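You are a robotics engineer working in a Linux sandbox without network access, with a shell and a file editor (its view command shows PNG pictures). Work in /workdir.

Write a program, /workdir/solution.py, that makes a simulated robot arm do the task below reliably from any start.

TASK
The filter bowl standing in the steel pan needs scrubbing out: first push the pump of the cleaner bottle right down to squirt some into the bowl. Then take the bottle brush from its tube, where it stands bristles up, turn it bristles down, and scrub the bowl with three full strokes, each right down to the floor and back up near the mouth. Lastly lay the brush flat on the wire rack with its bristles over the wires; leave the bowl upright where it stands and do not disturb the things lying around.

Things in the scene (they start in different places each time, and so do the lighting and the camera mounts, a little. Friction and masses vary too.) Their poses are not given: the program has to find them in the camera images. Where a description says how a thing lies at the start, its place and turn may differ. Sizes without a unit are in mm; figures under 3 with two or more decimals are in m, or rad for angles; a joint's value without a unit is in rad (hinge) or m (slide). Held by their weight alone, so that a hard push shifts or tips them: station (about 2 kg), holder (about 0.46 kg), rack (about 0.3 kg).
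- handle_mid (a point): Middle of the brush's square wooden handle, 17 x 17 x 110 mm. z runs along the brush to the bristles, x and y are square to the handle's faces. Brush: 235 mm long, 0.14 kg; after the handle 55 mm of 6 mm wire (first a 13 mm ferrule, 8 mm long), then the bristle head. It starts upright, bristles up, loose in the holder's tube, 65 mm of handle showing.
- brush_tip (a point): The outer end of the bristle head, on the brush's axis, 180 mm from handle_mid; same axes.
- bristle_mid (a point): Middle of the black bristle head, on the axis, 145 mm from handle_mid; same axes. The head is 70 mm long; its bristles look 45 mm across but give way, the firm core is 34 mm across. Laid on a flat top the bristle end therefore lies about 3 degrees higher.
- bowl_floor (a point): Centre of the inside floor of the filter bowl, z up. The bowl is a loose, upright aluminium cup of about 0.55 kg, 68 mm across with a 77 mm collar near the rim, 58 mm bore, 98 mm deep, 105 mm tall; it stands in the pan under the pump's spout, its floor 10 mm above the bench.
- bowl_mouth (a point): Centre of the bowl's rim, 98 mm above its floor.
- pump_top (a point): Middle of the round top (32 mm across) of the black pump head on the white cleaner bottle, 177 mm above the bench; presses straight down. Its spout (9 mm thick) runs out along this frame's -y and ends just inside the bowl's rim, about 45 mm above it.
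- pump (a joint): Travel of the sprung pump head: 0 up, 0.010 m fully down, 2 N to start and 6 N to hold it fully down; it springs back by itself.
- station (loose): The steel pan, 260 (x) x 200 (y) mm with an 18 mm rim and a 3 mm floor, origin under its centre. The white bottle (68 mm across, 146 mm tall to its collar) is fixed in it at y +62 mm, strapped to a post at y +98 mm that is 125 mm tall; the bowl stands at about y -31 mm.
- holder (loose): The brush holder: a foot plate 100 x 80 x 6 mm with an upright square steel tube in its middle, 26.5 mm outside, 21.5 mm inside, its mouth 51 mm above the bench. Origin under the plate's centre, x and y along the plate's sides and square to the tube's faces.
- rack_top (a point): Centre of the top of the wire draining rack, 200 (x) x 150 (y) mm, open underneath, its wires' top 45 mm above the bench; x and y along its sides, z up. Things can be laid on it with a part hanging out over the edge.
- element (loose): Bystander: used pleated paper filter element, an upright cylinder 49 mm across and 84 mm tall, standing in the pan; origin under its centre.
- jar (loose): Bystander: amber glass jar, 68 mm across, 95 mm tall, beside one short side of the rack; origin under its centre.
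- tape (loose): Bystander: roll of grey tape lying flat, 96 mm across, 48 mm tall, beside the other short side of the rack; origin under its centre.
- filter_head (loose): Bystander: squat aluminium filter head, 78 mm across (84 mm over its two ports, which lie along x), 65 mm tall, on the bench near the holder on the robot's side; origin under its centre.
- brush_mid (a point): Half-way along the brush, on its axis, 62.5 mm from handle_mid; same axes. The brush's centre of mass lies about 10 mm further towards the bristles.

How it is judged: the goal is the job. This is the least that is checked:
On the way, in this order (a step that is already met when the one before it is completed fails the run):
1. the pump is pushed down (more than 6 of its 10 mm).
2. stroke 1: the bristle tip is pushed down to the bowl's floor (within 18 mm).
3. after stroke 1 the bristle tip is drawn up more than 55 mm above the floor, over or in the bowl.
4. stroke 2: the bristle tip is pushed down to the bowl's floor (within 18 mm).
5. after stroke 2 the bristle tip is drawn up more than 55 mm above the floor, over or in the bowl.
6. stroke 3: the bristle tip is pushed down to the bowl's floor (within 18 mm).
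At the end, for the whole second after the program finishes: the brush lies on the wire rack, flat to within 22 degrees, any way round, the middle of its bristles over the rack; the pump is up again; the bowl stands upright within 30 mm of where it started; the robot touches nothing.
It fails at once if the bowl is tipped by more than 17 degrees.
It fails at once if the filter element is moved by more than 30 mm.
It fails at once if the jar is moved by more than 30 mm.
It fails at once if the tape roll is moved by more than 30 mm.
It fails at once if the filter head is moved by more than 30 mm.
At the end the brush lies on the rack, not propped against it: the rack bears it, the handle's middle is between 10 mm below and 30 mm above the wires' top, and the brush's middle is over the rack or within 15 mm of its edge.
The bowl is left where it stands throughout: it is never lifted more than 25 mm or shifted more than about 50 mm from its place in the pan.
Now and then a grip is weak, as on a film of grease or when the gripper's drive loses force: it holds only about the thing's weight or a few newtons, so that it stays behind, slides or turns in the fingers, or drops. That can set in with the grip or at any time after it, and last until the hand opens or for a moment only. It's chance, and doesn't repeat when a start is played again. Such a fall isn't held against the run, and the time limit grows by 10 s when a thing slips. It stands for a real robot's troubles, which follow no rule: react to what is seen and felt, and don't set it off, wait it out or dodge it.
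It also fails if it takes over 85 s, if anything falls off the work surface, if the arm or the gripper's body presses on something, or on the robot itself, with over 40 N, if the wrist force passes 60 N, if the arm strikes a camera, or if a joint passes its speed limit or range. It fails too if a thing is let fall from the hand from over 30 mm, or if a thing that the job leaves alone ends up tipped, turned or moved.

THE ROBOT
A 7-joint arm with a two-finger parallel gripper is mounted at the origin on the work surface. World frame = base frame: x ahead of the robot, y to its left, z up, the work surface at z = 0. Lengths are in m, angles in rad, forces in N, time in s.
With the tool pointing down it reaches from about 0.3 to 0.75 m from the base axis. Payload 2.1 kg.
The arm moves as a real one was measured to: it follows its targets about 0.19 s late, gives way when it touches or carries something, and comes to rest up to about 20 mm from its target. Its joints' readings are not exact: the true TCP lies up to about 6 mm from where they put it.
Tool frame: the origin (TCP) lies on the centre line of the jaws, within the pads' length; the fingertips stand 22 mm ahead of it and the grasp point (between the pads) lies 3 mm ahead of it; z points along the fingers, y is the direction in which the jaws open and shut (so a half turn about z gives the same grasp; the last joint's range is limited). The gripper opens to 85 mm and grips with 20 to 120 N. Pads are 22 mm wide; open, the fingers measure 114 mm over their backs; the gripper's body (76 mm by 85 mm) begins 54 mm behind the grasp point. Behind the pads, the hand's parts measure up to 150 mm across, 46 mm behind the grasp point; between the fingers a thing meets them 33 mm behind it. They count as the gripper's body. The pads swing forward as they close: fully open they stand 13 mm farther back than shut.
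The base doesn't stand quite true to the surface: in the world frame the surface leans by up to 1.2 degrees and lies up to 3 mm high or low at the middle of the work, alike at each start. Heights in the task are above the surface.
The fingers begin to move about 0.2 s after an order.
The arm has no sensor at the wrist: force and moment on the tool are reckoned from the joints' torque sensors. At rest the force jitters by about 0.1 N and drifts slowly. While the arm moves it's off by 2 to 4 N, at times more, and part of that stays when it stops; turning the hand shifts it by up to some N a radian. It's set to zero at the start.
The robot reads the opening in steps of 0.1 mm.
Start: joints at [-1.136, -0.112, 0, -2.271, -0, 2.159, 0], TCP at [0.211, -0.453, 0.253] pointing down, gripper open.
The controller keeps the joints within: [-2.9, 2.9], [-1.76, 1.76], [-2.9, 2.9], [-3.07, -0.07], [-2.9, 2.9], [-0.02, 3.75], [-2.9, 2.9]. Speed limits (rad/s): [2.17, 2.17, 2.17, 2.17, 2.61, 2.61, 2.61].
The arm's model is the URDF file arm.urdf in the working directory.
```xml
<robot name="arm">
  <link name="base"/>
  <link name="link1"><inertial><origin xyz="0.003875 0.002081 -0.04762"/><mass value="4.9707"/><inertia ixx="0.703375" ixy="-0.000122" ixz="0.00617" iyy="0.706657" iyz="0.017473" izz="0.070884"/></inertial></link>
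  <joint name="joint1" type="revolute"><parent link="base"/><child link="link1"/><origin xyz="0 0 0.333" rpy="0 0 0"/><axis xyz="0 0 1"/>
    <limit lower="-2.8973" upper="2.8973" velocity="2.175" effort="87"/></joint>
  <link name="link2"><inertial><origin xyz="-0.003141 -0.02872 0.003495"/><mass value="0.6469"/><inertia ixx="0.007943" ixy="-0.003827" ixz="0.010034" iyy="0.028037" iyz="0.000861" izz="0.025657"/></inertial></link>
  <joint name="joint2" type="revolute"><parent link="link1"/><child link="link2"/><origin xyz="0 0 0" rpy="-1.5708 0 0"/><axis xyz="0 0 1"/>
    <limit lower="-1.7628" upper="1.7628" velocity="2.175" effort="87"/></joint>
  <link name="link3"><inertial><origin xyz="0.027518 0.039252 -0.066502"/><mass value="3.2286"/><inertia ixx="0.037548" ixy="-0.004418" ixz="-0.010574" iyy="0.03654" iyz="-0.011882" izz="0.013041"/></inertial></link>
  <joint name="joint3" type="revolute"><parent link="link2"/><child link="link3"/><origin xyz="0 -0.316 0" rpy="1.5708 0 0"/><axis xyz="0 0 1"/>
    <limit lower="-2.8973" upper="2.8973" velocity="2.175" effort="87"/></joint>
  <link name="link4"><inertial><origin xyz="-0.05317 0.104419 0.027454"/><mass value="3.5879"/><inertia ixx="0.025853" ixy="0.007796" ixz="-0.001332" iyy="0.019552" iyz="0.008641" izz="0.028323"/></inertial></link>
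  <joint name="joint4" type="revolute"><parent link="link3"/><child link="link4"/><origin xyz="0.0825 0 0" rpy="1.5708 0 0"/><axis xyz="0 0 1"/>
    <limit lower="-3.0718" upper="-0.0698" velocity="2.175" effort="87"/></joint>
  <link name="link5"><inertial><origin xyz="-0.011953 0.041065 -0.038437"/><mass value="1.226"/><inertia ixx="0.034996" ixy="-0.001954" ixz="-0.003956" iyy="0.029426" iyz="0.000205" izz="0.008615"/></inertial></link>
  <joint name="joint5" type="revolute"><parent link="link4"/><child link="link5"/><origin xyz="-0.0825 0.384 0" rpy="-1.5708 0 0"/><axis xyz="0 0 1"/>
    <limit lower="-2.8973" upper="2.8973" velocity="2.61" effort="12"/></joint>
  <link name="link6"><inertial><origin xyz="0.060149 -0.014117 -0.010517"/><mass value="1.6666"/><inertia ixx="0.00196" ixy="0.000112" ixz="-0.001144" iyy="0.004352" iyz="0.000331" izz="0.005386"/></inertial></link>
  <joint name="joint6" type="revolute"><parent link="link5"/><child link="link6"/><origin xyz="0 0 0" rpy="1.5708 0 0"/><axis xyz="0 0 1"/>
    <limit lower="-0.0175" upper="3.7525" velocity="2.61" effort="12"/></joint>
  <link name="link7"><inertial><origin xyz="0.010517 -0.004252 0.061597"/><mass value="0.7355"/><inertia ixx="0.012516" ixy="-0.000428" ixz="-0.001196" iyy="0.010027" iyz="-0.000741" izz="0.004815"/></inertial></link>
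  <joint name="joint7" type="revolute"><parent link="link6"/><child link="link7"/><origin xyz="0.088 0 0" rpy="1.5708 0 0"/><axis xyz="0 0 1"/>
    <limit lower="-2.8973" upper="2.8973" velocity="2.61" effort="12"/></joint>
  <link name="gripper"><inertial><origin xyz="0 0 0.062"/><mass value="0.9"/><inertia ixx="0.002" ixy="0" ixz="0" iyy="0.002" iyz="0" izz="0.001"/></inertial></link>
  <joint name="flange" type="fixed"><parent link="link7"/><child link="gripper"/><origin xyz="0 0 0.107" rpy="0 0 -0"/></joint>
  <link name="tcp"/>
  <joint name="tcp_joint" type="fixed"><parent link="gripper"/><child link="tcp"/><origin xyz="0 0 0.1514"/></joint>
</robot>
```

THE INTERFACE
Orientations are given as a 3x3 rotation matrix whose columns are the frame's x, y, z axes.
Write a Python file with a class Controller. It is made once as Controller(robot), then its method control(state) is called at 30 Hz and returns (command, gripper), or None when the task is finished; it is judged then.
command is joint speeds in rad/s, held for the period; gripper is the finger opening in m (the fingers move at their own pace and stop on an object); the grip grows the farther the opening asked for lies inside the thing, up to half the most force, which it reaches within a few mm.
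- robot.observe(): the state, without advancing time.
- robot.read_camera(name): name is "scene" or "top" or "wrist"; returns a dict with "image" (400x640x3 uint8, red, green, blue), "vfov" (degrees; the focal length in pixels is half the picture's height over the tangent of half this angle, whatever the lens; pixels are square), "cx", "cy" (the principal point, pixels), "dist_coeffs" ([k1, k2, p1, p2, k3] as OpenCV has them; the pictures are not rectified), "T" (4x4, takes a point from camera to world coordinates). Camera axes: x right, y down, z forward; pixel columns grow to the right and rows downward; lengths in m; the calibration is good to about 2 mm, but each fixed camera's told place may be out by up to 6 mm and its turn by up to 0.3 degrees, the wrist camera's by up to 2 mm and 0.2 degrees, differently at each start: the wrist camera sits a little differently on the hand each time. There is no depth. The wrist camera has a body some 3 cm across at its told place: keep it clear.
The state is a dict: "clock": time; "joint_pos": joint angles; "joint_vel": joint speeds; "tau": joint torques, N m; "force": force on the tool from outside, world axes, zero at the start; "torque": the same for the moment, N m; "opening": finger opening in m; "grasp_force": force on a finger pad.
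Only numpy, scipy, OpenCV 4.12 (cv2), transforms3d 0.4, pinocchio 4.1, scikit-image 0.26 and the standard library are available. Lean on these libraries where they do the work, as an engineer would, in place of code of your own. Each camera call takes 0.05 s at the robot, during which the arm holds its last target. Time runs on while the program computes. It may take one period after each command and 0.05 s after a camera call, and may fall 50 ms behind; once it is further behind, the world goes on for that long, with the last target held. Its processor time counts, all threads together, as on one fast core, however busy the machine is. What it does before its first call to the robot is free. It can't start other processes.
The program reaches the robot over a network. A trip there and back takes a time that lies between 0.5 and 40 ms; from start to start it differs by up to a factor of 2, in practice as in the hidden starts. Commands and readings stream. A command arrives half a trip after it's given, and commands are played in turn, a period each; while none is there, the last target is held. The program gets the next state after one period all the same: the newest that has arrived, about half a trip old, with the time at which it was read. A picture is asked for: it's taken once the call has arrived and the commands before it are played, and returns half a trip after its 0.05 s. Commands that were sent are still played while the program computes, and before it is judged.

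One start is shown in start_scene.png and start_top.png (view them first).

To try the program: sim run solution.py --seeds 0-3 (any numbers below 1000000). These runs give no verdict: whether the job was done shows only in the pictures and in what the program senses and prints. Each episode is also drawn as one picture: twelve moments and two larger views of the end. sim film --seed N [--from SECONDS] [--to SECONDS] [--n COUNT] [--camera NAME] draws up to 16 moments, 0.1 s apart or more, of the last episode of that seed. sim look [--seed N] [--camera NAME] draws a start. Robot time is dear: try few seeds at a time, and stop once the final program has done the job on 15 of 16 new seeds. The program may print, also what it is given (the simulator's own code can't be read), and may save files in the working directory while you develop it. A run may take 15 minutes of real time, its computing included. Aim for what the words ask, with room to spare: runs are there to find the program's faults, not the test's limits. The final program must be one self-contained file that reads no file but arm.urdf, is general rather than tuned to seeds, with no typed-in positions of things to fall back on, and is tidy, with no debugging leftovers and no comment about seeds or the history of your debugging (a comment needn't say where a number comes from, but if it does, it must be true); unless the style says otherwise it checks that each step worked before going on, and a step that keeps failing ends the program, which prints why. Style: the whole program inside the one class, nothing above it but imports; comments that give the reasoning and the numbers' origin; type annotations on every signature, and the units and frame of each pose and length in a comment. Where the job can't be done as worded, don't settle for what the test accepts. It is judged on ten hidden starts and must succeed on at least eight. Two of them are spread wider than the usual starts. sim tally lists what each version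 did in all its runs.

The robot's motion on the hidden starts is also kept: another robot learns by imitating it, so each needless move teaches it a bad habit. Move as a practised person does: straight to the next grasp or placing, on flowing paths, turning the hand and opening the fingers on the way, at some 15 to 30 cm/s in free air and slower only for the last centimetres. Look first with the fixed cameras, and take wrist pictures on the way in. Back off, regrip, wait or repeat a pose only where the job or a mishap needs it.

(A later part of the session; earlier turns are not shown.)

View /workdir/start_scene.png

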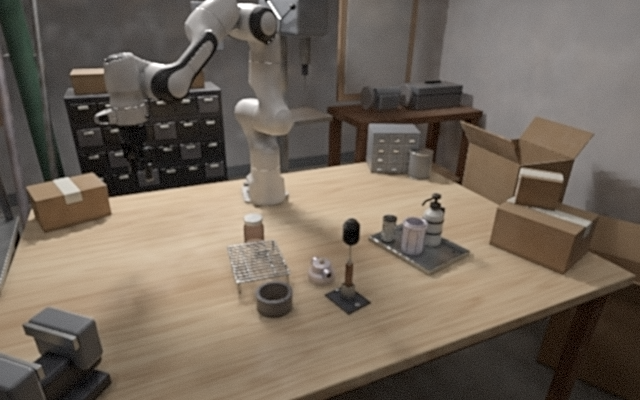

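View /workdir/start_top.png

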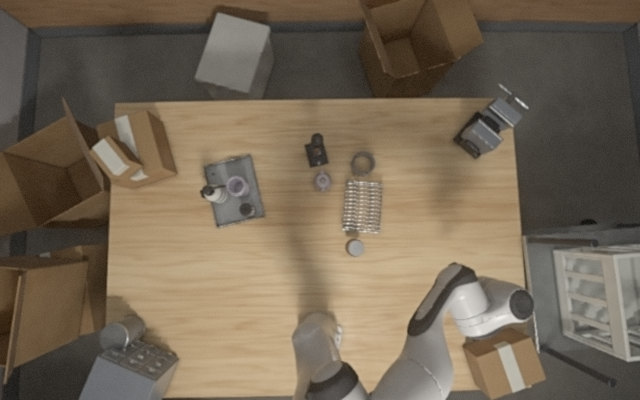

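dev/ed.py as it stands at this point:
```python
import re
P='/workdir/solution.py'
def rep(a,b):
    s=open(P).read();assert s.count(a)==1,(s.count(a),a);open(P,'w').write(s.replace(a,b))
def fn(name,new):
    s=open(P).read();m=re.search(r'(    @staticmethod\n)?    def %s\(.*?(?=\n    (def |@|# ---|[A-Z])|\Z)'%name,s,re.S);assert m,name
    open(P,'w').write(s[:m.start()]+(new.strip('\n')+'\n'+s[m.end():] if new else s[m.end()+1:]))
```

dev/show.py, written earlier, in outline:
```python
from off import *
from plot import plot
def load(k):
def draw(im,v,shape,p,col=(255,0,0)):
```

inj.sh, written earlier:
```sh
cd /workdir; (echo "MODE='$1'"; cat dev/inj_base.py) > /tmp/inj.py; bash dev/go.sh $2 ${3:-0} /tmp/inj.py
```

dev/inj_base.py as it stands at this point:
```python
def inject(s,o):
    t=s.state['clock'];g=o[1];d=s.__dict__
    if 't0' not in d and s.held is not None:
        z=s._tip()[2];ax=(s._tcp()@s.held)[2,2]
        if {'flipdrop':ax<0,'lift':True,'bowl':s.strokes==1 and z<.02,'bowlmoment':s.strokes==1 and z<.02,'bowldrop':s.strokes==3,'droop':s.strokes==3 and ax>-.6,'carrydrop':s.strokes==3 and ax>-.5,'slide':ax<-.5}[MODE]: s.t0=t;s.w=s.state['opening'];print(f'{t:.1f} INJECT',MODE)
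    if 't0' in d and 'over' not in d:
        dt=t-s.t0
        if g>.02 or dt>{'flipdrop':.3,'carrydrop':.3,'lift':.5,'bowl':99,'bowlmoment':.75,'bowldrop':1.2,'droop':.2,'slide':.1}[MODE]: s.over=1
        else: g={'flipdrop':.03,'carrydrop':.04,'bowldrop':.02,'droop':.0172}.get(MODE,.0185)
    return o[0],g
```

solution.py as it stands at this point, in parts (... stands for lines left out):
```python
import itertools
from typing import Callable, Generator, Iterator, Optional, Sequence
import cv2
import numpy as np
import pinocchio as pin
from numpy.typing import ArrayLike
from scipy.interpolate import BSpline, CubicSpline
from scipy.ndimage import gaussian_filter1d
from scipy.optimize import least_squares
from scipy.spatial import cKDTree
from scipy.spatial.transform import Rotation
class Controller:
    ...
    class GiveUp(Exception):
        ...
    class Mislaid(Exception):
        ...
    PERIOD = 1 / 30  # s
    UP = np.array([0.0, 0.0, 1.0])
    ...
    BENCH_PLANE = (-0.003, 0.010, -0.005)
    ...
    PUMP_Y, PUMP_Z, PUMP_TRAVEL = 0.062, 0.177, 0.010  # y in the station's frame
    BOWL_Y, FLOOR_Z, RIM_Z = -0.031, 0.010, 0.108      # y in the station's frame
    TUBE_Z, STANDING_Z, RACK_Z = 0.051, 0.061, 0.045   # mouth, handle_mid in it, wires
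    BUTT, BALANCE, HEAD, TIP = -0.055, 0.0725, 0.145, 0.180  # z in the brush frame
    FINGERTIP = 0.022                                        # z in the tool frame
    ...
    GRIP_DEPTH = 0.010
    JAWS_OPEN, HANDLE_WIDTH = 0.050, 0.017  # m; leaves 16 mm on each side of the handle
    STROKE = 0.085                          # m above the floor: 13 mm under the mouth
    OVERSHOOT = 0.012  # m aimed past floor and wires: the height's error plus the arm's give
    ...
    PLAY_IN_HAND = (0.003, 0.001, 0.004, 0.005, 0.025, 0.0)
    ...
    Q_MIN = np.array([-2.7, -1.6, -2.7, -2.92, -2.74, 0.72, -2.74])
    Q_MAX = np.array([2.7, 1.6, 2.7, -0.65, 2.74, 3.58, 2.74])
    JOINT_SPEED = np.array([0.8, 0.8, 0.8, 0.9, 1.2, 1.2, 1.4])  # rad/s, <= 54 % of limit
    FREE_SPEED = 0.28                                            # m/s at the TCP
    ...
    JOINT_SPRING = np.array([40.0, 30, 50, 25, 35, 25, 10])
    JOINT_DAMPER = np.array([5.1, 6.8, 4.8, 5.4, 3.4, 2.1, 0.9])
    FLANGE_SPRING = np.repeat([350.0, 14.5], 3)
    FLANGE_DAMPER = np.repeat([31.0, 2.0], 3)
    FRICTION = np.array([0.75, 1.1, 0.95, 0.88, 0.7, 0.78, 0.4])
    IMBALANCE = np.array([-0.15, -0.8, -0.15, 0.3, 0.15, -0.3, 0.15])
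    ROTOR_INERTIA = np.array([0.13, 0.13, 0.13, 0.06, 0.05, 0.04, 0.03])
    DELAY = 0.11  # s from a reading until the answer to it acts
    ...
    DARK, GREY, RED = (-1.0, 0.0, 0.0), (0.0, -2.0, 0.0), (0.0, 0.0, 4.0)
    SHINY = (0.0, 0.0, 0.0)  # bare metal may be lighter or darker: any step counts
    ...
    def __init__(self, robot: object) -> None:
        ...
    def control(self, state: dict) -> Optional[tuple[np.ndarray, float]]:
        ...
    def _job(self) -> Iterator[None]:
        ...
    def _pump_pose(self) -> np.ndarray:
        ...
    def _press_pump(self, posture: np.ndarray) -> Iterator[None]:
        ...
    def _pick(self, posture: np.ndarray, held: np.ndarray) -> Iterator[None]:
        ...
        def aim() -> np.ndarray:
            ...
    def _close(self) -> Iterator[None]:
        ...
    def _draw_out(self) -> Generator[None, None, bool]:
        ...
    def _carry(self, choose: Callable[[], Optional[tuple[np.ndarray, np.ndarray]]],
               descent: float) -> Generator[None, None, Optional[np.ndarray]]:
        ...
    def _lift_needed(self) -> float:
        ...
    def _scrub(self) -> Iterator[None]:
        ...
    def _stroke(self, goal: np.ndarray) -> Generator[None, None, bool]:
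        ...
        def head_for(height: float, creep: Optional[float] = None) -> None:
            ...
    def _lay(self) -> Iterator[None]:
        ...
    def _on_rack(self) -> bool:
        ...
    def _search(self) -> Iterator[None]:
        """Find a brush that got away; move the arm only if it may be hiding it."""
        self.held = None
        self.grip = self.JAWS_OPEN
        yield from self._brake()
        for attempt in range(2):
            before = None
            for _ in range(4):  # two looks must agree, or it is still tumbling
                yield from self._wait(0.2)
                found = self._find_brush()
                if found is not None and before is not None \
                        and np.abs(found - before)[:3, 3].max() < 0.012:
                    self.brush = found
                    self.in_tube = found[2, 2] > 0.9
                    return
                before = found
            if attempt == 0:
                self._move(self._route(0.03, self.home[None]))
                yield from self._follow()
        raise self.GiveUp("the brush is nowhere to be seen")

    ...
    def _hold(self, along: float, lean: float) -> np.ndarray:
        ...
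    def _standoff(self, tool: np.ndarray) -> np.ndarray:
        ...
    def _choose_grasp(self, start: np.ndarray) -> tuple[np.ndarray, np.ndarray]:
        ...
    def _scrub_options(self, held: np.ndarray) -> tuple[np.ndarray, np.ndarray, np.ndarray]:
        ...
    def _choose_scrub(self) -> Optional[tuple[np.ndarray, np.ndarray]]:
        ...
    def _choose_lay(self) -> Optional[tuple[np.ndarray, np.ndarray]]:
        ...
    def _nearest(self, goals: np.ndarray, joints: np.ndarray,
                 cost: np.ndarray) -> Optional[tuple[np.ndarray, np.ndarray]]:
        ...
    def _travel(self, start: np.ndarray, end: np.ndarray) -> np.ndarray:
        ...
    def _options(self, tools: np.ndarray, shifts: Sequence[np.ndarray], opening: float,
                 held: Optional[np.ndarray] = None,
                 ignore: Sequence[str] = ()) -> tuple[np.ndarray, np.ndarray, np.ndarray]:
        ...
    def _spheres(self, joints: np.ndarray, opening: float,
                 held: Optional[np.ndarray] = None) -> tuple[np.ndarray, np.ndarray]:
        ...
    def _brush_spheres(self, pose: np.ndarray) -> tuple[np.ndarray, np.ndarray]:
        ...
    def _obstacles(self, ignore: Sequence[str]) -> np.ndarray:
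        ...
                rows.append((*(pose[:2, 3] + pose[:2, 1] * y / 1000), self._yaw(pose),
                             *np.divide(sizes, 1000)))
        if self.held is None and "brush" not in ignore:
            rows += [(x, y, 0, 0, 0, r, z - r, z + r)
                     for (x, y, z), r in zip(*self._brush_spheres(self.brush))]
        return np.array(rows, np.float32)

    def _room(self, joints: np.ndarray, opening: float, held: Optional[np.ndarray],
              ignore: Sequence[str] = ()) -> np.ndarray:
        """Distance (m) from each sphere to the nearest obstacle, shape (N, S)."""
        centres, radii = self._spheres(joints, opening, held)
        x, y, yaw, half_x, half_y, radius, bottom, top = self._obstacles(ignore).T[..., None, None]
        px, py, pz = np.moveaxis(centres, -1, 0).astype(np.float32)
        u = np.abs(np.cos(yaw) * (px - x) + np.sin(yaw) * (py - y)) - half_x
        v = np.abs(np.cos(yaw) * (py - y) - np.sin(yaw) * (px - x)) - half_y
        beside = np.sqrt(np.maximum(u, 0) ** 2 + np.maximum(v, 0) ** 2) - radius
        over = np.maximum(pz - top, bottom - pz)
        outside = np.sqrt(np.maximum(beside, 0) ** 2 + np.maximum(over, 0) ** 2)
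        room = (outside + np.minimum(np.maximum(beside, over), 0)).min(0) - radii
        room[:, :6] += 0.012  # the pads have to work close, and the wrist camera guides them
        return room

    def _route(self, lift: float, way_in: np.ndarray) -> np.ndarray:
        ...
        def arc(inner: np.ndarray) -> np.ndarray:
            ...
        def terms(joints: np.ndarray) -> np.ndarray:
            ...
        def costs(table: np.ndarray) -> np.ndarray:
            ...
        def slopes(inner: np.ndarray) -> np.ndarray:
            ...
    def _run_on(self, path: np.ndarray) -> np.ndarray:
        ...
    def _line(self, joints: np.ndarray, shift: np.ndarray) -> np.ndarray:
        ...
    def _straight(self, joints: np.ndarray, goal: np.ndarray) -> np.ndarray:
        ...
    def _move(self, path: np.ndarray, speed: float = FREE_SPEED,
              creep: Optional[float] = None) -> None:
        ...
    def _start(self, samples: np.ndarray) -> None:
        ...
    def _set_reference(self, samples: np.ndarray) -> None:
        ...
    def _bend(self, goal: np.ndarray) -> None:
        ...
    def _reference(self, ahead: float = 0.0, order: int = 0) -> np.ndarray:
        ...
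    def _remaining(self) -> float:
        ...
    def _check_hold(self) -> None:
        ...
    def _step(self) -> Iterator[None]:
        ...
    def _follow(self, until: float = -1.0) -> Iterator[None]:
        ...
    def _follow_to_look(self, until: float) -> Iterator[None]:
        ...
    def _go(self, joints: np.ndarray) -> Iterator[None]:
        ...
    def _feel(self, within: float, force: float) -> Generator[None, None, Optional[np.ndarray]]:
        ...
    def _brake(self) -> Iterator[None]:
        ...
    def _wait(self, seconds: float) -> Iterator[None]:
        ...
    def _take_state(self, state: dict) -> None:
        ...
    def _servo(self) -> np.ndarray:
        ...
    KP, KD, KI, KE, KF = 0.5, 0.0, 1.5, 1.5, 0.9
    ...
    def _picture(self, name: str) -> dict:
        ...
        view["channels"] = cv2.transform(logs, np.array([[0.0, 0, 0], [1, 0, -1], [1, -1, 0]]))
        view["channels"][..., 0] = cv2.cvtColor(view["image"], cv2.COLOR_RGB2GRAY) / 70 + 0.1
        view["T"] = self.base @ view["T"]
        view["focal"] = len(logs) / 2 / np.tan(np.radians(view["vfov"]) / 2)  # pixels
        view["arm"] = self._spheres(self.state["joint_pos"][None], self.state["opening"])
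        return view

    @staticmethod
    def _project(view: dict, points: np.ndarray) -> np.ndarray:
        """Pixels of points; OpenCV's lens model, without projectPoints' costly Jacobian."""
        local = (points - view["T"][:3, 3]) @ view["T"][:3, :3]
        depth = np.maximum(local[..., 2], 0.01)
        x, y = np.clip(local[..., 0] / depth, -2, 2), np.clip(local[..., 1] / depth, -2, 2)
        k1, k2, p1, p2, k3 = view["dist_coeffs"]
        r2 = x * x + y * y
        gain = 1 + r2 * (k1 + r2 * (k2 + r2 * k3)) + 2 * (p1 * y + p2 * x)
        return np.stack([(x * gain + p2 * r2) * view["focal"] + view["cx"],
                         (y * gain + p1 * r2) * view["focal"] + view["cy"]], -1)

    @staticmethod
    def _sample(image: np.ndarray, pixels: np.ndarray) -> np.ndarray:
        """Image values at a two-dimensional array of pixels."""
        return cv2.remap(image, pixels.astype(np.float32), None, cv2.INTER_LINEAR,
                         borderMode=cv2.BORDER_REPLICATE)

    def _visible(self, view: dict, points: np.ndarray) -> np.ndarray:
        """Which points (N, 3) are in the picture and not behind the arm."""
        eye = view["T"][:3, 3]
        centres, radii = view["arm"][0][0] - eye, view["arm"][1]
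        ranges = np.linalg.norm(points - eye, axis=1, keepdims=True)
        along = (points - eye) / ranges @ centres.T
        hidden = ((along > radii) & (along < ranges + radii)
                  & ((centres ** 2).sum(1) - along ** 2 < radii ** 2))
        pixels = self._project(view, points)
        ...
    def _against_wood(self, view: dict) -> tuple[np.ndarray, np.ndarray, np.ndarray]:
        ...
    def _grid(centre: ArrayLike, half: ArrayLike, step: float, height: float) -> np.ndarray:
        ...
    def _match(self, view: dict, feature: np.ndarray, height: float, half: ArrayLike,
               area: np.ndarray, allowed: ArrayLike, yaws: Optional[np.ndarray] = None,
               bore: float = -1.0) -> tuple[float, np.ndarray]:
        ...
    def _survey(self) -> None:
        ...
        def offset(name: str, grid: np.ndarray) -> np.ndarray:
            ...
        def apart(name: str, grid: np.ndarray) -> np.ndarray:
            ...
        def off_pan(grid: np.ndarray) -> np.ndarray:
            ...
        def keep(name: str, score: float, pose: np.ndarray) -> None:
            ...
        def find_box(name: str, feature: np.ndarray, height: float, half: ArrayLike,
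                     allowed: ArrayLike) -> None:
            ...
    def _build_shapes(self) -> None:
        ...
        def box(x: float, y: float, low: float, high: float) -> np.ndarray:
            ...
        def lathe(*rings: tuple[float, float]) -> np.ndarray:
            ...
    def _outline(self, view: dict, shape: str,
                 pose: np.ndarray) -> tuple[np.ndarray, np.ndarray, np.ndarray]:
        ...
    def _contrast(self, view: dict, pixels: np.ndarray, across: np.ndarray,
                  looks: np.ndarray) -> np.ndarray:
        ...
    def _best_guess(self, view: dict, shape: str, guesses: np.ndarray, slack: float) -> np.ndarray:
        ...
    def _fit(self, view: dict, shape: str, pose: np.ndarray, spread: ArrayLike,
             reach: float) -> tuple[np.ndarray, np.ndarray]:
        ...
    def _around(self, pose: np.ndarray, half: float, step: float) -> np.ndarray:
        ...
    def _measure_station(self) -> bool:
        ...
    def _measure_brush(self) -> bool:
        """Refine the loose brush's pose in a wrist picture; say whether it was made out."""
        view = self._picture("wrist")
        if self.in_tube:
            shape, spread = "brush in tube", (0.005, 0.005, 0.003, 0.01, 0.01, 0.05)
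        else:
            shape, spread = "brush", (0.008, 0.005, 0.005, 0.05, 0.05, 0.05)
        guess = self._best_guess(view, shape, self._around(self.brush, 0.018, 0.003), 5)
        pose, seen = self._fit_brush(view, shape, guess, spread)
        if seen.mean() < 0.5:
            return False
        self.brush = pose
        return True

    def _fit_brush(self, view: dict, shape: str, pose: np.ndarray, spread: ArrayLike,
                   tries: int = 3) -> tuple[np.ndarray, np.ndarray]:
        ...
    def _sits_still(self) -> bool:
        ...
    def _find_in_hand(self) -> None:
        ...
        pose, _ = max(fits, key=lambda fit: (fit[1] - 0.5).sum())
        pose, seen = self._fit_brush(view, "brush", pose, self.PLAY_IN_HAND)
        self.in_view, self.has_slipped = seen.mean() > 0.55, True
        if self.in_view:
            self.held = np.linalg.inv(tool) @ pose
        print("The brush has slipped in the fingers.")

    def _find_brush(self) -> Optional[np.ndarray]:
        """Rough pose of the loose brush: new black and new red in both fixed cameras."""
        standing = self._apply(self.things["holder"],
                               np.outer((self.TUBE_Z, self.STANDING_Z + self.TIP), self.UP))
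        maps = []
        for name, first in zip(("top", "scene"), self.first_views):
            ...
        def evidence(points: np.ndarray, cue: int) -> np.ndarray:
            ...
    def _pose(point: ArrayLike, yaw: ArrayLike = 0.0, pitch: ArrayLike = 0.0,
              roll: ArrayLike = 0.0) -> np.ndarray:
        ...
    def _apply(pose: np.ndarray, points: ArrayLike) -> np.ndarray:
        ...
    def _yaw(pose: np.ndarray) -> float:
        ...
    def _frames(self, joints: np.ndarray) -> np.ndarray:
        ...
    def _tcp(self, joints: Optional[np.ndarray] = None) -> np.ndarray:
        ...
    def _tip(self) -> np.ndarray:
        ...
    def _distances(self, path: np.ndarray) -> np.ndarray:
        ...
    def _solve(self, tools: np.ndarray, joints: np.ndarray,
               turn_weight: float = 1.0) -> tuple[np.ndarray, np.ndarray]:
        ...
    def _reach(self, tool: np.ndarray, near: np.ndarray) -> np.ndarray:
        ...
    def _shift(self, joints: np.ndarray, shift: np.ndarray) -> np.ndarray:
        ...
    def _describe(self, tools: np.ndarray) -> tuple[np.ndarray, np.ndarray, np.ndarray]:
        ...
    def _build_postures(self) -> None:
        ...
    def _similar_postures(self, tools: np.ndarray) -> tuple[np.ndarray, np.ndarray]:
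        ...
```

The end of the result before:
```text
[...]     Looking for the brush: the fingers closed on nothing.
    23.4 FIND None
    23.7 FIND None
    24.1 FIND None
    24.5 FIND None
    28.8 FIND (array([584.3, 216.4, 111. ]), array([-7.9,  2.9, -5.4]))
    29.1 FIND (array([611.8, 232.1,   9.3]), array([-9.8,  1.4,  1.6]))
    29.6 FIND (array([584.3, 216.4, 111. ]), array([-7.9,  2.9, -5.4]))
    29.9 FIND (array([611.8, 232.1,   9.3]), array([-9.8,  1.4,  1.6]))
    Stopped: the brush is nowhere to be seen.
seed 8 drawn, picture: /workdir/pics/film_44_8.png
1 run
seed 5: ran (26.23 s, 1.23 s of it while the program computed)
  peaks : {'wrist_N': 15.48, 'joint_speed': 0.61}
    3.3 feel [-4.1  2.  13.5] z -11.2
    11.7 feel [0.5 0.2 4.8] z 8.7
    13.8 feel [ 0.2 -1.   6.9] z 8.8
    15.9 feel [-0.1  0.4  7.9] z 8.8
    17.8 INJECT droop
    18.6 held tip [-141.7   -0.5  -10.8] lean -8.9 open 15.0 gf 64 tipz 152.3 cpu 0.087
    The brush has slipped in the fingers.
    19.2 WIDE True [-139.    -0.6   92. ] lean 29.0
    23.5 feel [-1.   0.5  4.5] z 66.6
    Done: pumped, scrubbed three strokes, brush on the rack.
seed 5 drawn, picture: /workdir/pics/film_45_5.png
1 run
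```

```bash
cd /workdir; python - <<'E'
import pickle
for k,a in((3,7.6),(4,15.1),(5,17.8)):
    L,V,F=pickle.load(open(f'data/run{k}.pkl','rb'));print(k,[(round(l[0]['opening']*1e3,1),round(l[0]['grasp_force'],1)) for l in L if a<l[0]['clock']<a+1][::2])
L,V,F=pickle.load(open('data/run8.pkl','rb'));print([(v['k'],v['name'],round(v['state']['clock'],1)) for v in V])
E
cp data/run8.pkl data/run8d.pkl; python dev/show.py 8 7,8,15,16,17,18,23,24,33,34; python dev/show.py 5 >/dev/null; cp pics/n.png pics/o.png; python dev/show.py 8 7,8,15,16,17,18,23,24,33,34
```

View /workdir/pics/n.png

View /workdir/pics/film_45_5.png

```text
3 [(16.3, 58.5), (16.3, 58.5), (16.3, 58.5), (16.3, 58.5), (16.3, 58.5), (18.5, 5.0), (18.5, 4.5), (18.5, 4.5), (18.5, 4.4), (18.5, 4.4), (18.5, 4.4), (18.5, 4.4), (18.5, 4.4), (16.3, 59.8), (16.3, 59.7)]
4 [(16.8, 58.6), (16.8, 58.6), (16.8, 58.6), (18.2, 18.7), (18.6, 14.1), (18.6, 14.4), (18.6, 13.9), (18.6, 13.9), (18.6, 13.9), (18.6, 13.9), (18.6, 13.9), (18.6, 13.9), (18.6, 13.9), (18.6, 13.9), (18.6, 13.9)]
5 [(15.9, 59.7), (15.9, 59.7), (15.9, 59.7), (15.9, 59.7), (17.2, 1.5), (17.2, 0.2), (17.2, 0.3), (15.4, 52.8), (15.2, 60.3), (15.2, 60.3), (15.2, 59.9), (15.0, 63.5), (15.0, 63.5)]
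[(0, 'top', 0.1), (1, 'scene', 0.1), (2, 'wrist', 0.2), (3, 'wrist', 4.0), (4, 'wrist', 7.7), (5, 'wrist', 8.0), (6, 'wrist', 10.3), (7, 'wrist', 11.1), (8, 'top', 12.3), (9, 'scene', 12.4), (10, 'top', 12.7), (11, 'scene', 12.8), (12, 'top', 13.1), (13, 'scene', 13.1), (14, 'top', 13.5), (15, 'scene', 13.5), (16, 'wrist', 17.0), (17, 'wrist', 17.6), (18, 'top', 18.4), (19, 'scene', 18.4), (20, 'top', 18.8), (21, 'scene', 18.8), (22, 'top', 19.1), (23, 'scene', 19.2), (24, 'wrist', 21.0), (25, 'wrist', 21.5), (26, 'top', 23.3), (27, 'scene', 23.4), (28, 'top', 23.7), (29, 'scene', 23.7), (30, 'top', 24.1), (31, 'scene', 24.1), (32, 'top', 24.4), (33, 'scene', 24.5), (34, 'top', 28.7), (35, 'scene', 28.8), (36, 'top', 29.1), (37, 'scene', 29.1), (38, 'top', 29.5), (39, 'scene', 29.6), (40, 'top', 29.9), (41, 'scene', 29.9)]
```

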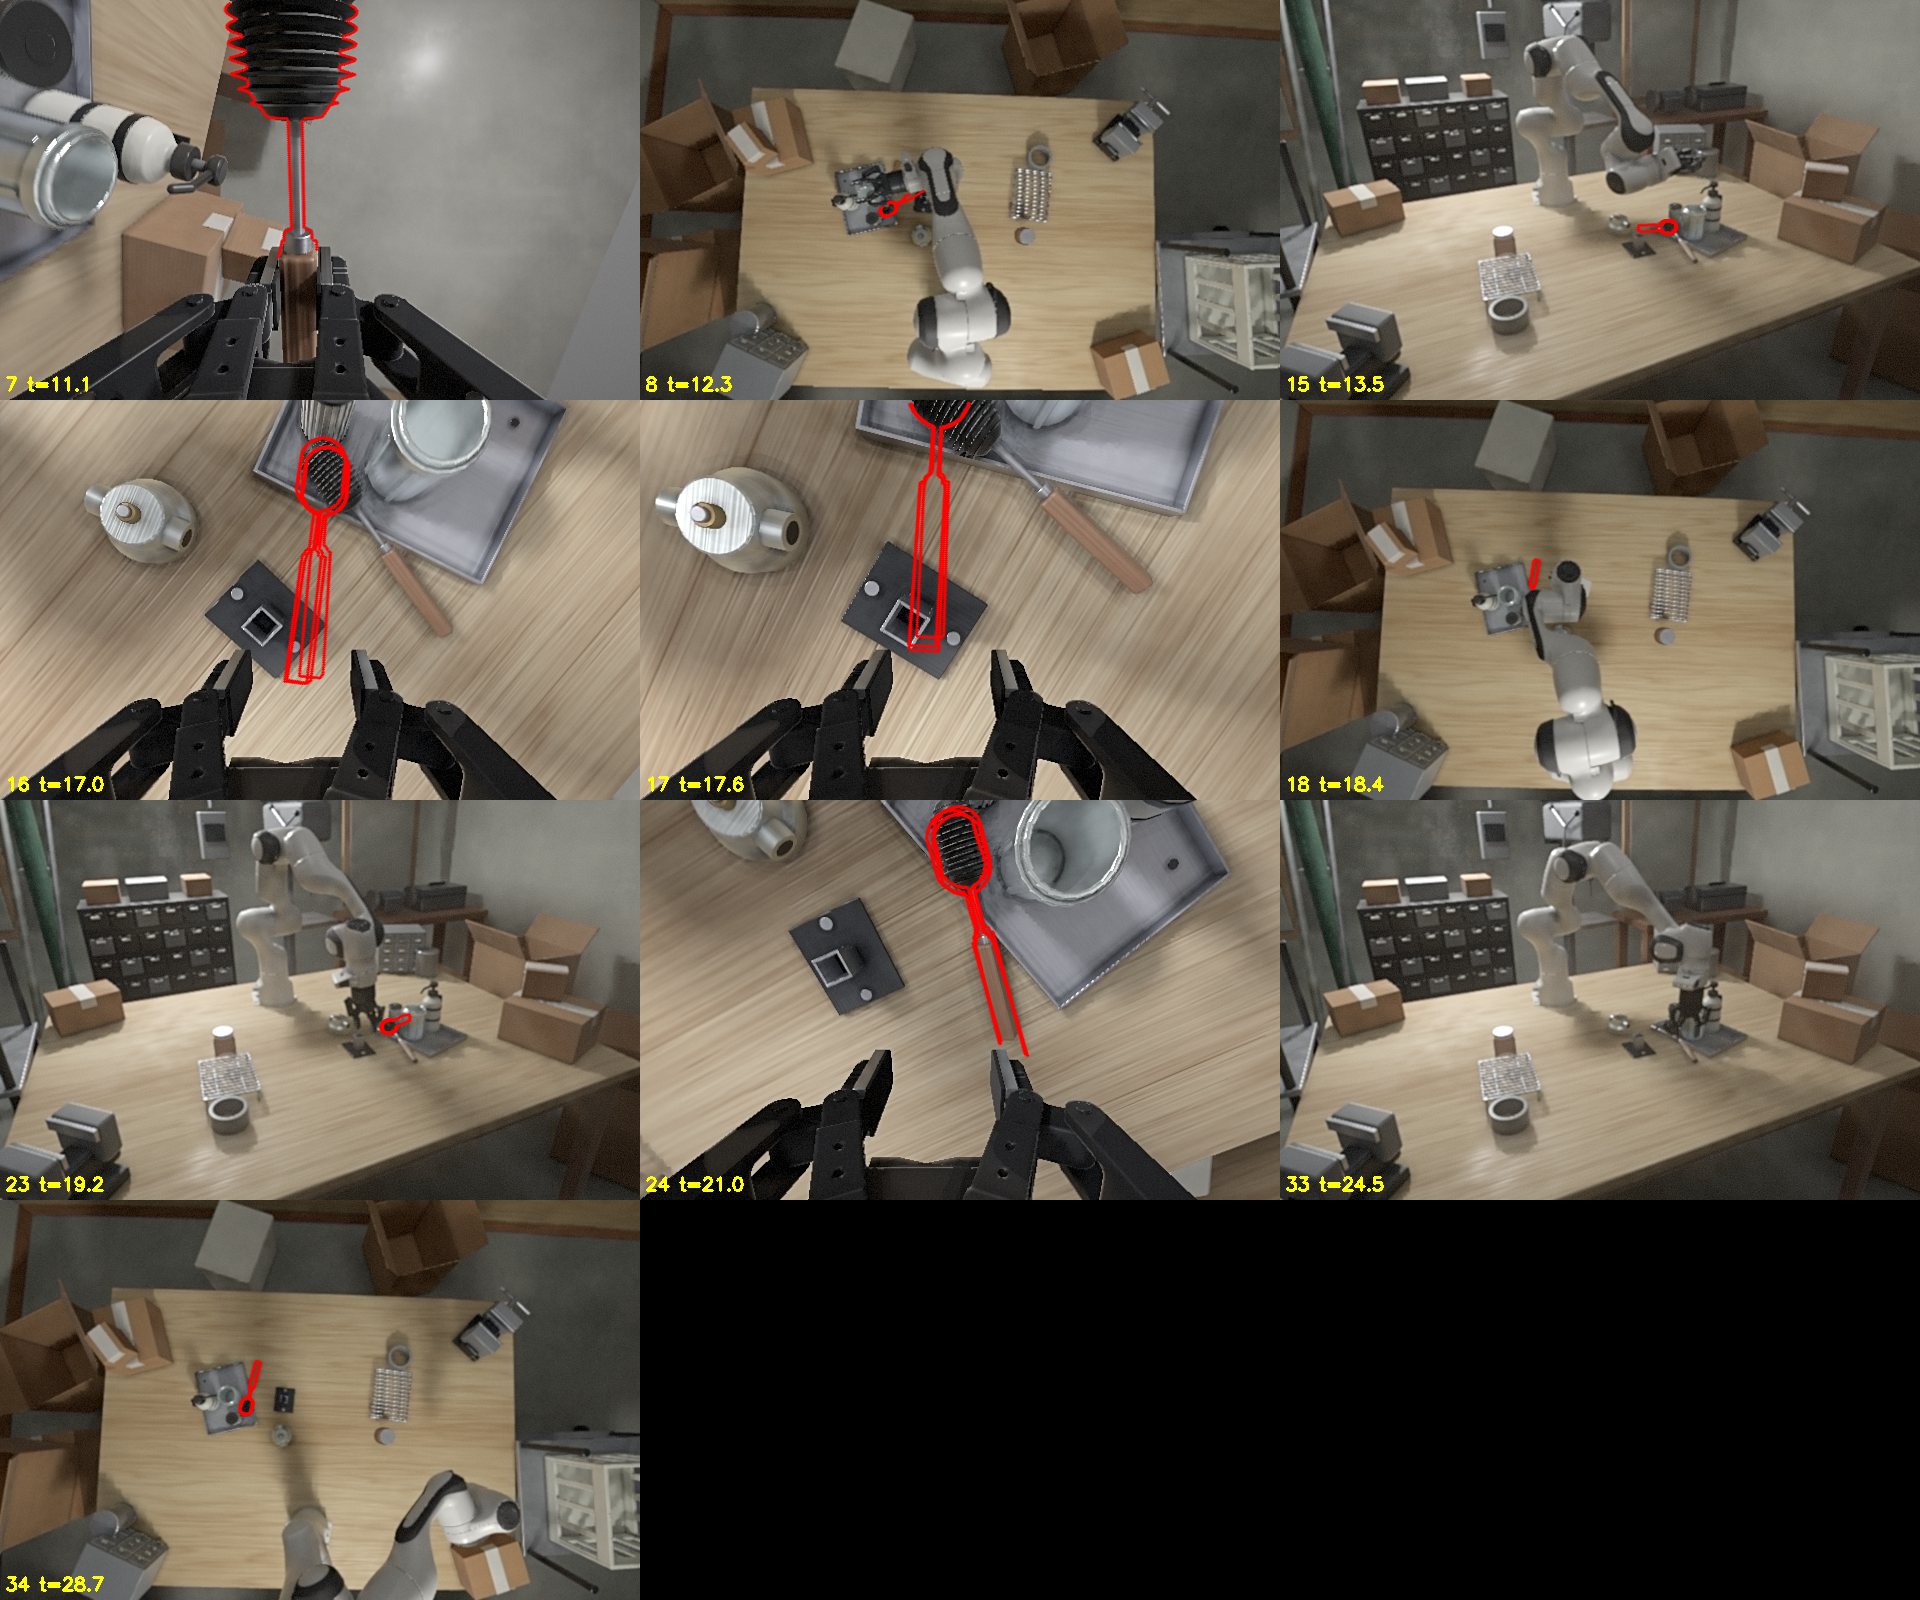

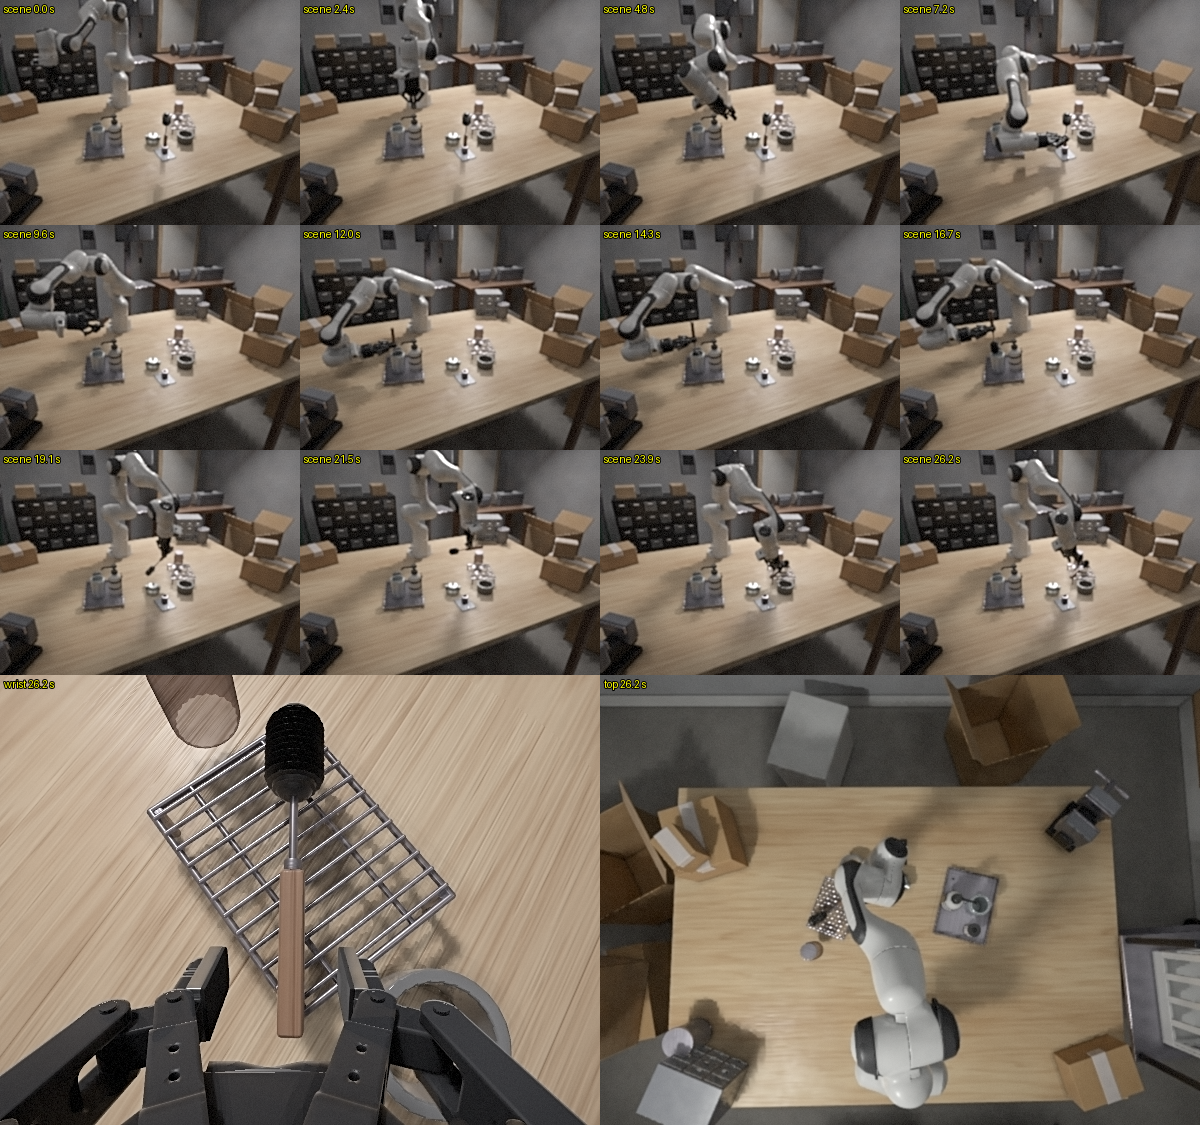

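```bash
cd /workdir; python - <<'E'
import sys;sys.path.insert(0,'/workdir/dev')
from ed import *
fn('_find_brush','''
    def _brush_cues(self, view: dict, first: dict) -> tuple[np.ndarray, np.ndarray]:
        """Maps, 0 to 1, of what has turned black (head) or red (handle) since `first`."""
        dark, _, red = self._against_wood(view)
        old = cv2.merge(self._against_wood(first))
        stood = self._apply(self.things["holder"], np.outer((0.08, 0.23), self.UP))
        cv2.polylines(old, [self._project(first, stood).astype(np.int32)], False, 0, 18)
        cues = np.clip(cv2.merge([np.minimum(dark - 0.3, dark - old[..., 0]) / 0.5,
                                  np.minimum(red, red - old[..., 2]) / 0.12]), 0, 1)
        for centre, radius in zip(view["arm"][0][0], view["arm"][1]):
            size = radius * view["focal"] / np.linalg.norm(centre - view["T"][:3, 3])
            cv2.circle(cues, self._project(view, centre).astype(int), int(size) + 3, 0, -1)
        return (cv2.GaussianBlur(cues[..., 0], (0, 0), 2.5),
                cv2.GaussianBlur(cues[..., 1], (0, 0), 1.2))

    def _relief(self, grid: np.ndarray) -> np.ndarray:
        """Height (m) of the bench and the things standing on it at each grid point."""
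        solids = self._obstacles(("brush",))
        solids = solids[solids[:, 6] <= 0]
        covered = self._beside(solids, grid) <= 0
        return (covered * solids[:, 7, None, None]).max(0)

    def _find_brush(self) -> Optional[np.ndarray]:
        """Rough pose of the loose brush from both fixed cameras; None if it does not show."""
        views = [self._picture("top"), self._picture("scene")]
        black, red = zip(*map(self._brush_cues, views, self.first_views))
        bench = self._grid((0.5, 0), (0.4, 0.7), 0.005, 0.0)
        relief = self._relief(bench)

        def evidence(maps: Sequence[np.ndarray], points: np.ndarray) -> np.ndarray:
            """A cue at points; the scene camera often has glare, so it counts less."""
            return sum(weight * self._sample(cue, self._project(view, points))
                       for weight, cue, view in zip((0.65, 0.35), maps, views))

        heads = np.concatenate([bench + z * self.UP for z in np.arange(0.017, 0.14, 0.012)])
        heads = heads.reshape(-1, 3)[np.argsort(-evidence(black, heads), axis=None)[:360:6]]
        bowl = self.things["bowl"][:3, 3] + (self.FLOOR_Z + self.TIP - self.HEAD) * self.UP
        tube = self.things["holder"] @ self._pose(self.STANDING_Z * self.UP)
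        if evidence(black, self._apply(tube, [[self.HEAD * self.UP]])).item() > 0.8:
            return tube
        heading, slant = np.radians(np.mgrid[0:360:4, 31:180:4]).reshape(2, -1)
        turns = self._pose((0, 0, 0), heading, slant) @ self._pose(-self.HEAD * self.UP)
        # Five marks on the handle, one on the wire, two on the head: z and radius in mm.
        along, radius = np.array([(-50, -25, 0, 25, 50, 90, 125, 165),
                                  (8.5, 8.5, 8.5, 8.5, 8.5, 3, 17, 17)]) / 1000
        marks = self._apply(turns, np.outer(along, self.UP))
        best, found = 0.38, None
        for head in (bowl, *heads):
            points = head + marks
            score = evidence(red, points[:, :5]).mean(1)
            if head is bowl:  # only the handle shows, leaning on the rim
                score *= slant > np.radians(155)
            else:
                # At rest, it touches something on either side of its balance point.
                cells = (points - bench[0, 0])[..., 1::-1] / 0.005
                gaps = points[..., 2] - radius - self._sample(relief, cells)
                unrest = gaps[:, :5].min(1) ** 2 + gaps[:, 5:].min(1) ** 2
                score = np.sqrt(score * evidence(black, points[:, 6:]).mean(1)
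                                / (1 + unrest / 0.02 ** 2))
            if score.max() > best:
                best, found = score.max(), self._pose(head) @ turns[score.argmax()]
        self.dbg = best
        return found
''')
rep('''        x, y, yaw, half_x, half_y, radius, bottom, top = self._obstacles(ignore).T[..., None, None]
        px, py, pz = np.moveaxis(centres, -1, 0).astype(np.float32)
        u = np.abs(np.cos(yaw) * (px - x) + np.sin(yaw) * (py - y)) - half_x
        v = np.abs(np.cos(yaw) * (py - y) - np.sin(yaw) * (px - x)) - half_y
        beside = np.sqrt(np.maximum(u, 0) ** 2 + np.maximum(v, 0) ** 2) - radius
        over = np.maximum(pz - top, bottom - pz)
''','''        solids = self._obstacles(ignore)
        bottom, top = solids.T[6:, :, None, None]
        height = centres[..., 2].astype(np.float32)
        beside, over = self._beside(solids, centres), np.maximum(height - top, bottom - height)
''')
rep('''    def _room(self''','''    @staticmethod
    def _beside(solids: np.ndarray, points: np.ndarray) -> np.ndarray:
        """Level distance (m) from each obstacle to a two-dimensional array of points."""
        x, y, yaw, half_x, half_y, radius = solids.T[:6, :, None, None]
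        dx, dy = points[..., 0].astype(np.float32) - x, points[..., 1].astype(np.float32) - y
        u = np.abs(np.cos(yaw) * dx + np.sin(yaw) * dy) - half_x
        v = np.abs(np.cos(yaw) * dy - np.sin(yaw) * dx) - half_y
        return np.sqrt(np.maximum(u, 0) ** 2 + np.maximum(v, 0) ** 2) - radius

    def _room(self''')
rep("        if seen.mean() < 0.5:\n            return False","        if seen.mean() < 0.58:\n            return False")
rep("self.in_tube = found[2, 2] > 0.9","self.in_tube = found[2, 2] > 0.99")
rep("[:3, 3].max() < 0.012:","[:3, 3].max() < 0.015:")
rep("for _ in range(4):  # two","for _ in range(3):  # two")
E
cat > dev/t7.py <<'E'
from show import *
L,V,F=load(sys.argv[1]);c.first_views=V[:2];I=[]
for k,v in enumerate(V):
    if k>2 and v['name']=='top':
        c.things=v['things'];c._picture=lambda n:V[k+(n=='scene')];t=time.process_time();p=c._find_brush();print(k,round(time.process_time()-t,2),c.dbg,None if p is None else (p[:3,3]*1e3,p[:3,2]))
        if str(k) in sys.argv[2:]:
          for j,(y,x) in enumerate(((110,170),(150,190))):
            w=V[k+j];im=w['image'].copy();b,r=c._brush_cues(w,V[j]);m=(np.dstack([r,b,b])*255).astype('u1')
            if p is not None: draw(m,w,'brush',p,(255,255,0))
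            I+=[cv2.resize(a[y:y+170,x:x+300],None,fx=1.6,fy=1.6) for a in(im,m)]
if I:tile(I,4)
E
python dev/t7.py 8d 8 18 26 34
sed -i 's/.get(MODE,.0185)/.get(MODE,.0199)/' dev/inj_base.py;  bash dev/inj.sh lift 5; bash dev/inj.sh bowl 12; bash dev/inj.sh flipdrop 8; bash dev/inj.sh bowldrop 10
```

View /workdir/pics/n.png

```text
8 0.3 0.38 None
10 0.3 0.38 None
12 0.28 0.38 None
14 0.24 0.38 None
18 0.28 0.38 None
20 0.26 0.38 None
22 0.25 0.38 None
26 0.25 0.38 None
28 0.23 0.38 None
30 0.28 0.38 None
32 0.23 0.38 None
34 0.26 0.6501609353637792 (array([606.64, 229.89,   9.41]), array([-0.98,  0.21,  0.05]))
36 0.29 0.648756163421611 (array([606.64, 229.89,   9.41]), array([-0.98,  0.21,  0.05]))
38 0.24 0.6345812837345716 (array([601.64, 229.89,   9.41]), array([-0.98,  0.21,  0.05]))
40 0.22 0.6455438313834759 (array([611.64, 229.89,   9.41]), array([-0.98,  0.21,  0.05]))
seed 5: ran (32.72 s, 1.37 s of it while the program computed)
  peaks : {'wrist_N': 15.48, 'joint_speed': 0.61}
    3.3 feel [-4.1  2.  13.5] z -11.2
    7.1 INJECT lift
    8.6 held tip [-139.6    0.    -9.6] lean -8.0 open 3.4 gf 59 tipz 327.9 cpu 0.079
    The brush has slipped in the fingers.
    9.2 WIDE True [-79.5   0.8   5.3] lean -6.4
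    12.7 feel [-2.1 -1.4  6. ] z 61.4
    21.3 feel [ 1.1 -1.4  5.5] z 7.9
    23.4 feel [-1.4 -1.1  5.3] z 8.0
    25.5 feel [0.5 0.6 5.3] z 8.0
    30.0 feel [-1.6 -1.8  4.3] z 62.6
    Done: pumped, scrubbed three strokes, brush on the rack.
seed 5 drawn, picture: /workdir/pics/film_46_5.png
1 run
seed 12: ran (27.1 s, 1.32 s of it while the program computed)
  peaks : {'wrist_N': 16.77, 'joint_speed': 0.61}
    3.4 feel [-3.6  0.9 13.2] z -12.5
    11.5 feel [-0.8 -1.9  5.5] z 8.8
    13.3 INJECT bowl
    14.1 feel None z 6.7
    15.0 held tip [-142.     0.1    4.5] lean -1.9 open 20.0 gf 0 tipz 98.4 cpu 0.097
    The brush has slipped in the fingers.
    15.1 WIDE True [-226.4    1.9   -6.2] lean -6.9
    17.1 feel None z 16.8
    19.8 feel [1.1 1.4 7.4] z 8.5
    24.4 feel [-3.3 -2.9 14.3] z 63.9
    Done: pumped, scrubbed three strokes, brush on the rack.
seed 12 drawn, picture: /workdir/pics/film_47_12.png
1 run
seed 8: ran (38.98 s, 2.02 s of it while the program computed)
  peaks : {'wrist_N': 14.5, 'joint_speed': 0.61}
    5.2 feel [-3.8 -2.8 11.4] z -9.8
    10.9 INJECT flipdrop
    Looking for the brush: it slid out of the fingers.
    12.4 FIND None
    12.8 FIND None
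    13.2 FIND None
    17.7 FIND (array([596.1, 309.5,   9.4]), array([-9.4, -3.4,  0.5]))
    18.1 FIND (array([597.3, 313.9,   9.4]), array([-9.1, -4.1,  0.5]))
    27.7 feel [-1.3 -0.5  4.7] z 7.3
    30.1 feel [-0.5 -1.5  4.7] z 7.8
    32.5 feel [-0.3 -0.6  4.6] z 7.5
    36.2 feel [-0.9  2.1  7.4] z 73.7
    Done: pumped, scrubbed three strokes, brush on the rack.
seed 8 drawn, picture: /workdir/pics/film_48_8.png
1 run
seed 10: stopped at 22.92 s: the arm or the gripper's body pressed on something with over 40 N (gripper body on brush_c0) (22.92 s, 1.16 s of it while the program computed)
  peaks : {'wrist_N': 14.33, 'joint_speed': 0.6}
    4.8 feel [-5.7 -1.1 14.2] z -9.5
    12.8 feel [-0.4 -1.4  5. ] z 8.7
    14.7 feel [-1.8  0.5  6.1] z 8.7
    16.8 feel [-0.9  0.7  7.2] z 8.7
    16.9 INJECT bowldrop
    18.2 held tip [-138.4    2.3  -21.4] lean -13.0 open 20.0 gf 0 tipz 133.7 cpu 0.082
    Looking for the brush: it slid out of the fingers.
    19.6 FIND (array([567.9, 171. , 188.9]), array([  0.1,   0.2, -10. ]))
    20.0 FIND (array([566.6, 172.1, 188.9]), array([  0.2,   0.1, -10. ]))
seed 10 drawn, picture: /workdir/pics/film_49_10.png
1 run
mv: cannot stat 'data/r_92fe6ef4.pkl': No such file or directory
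```

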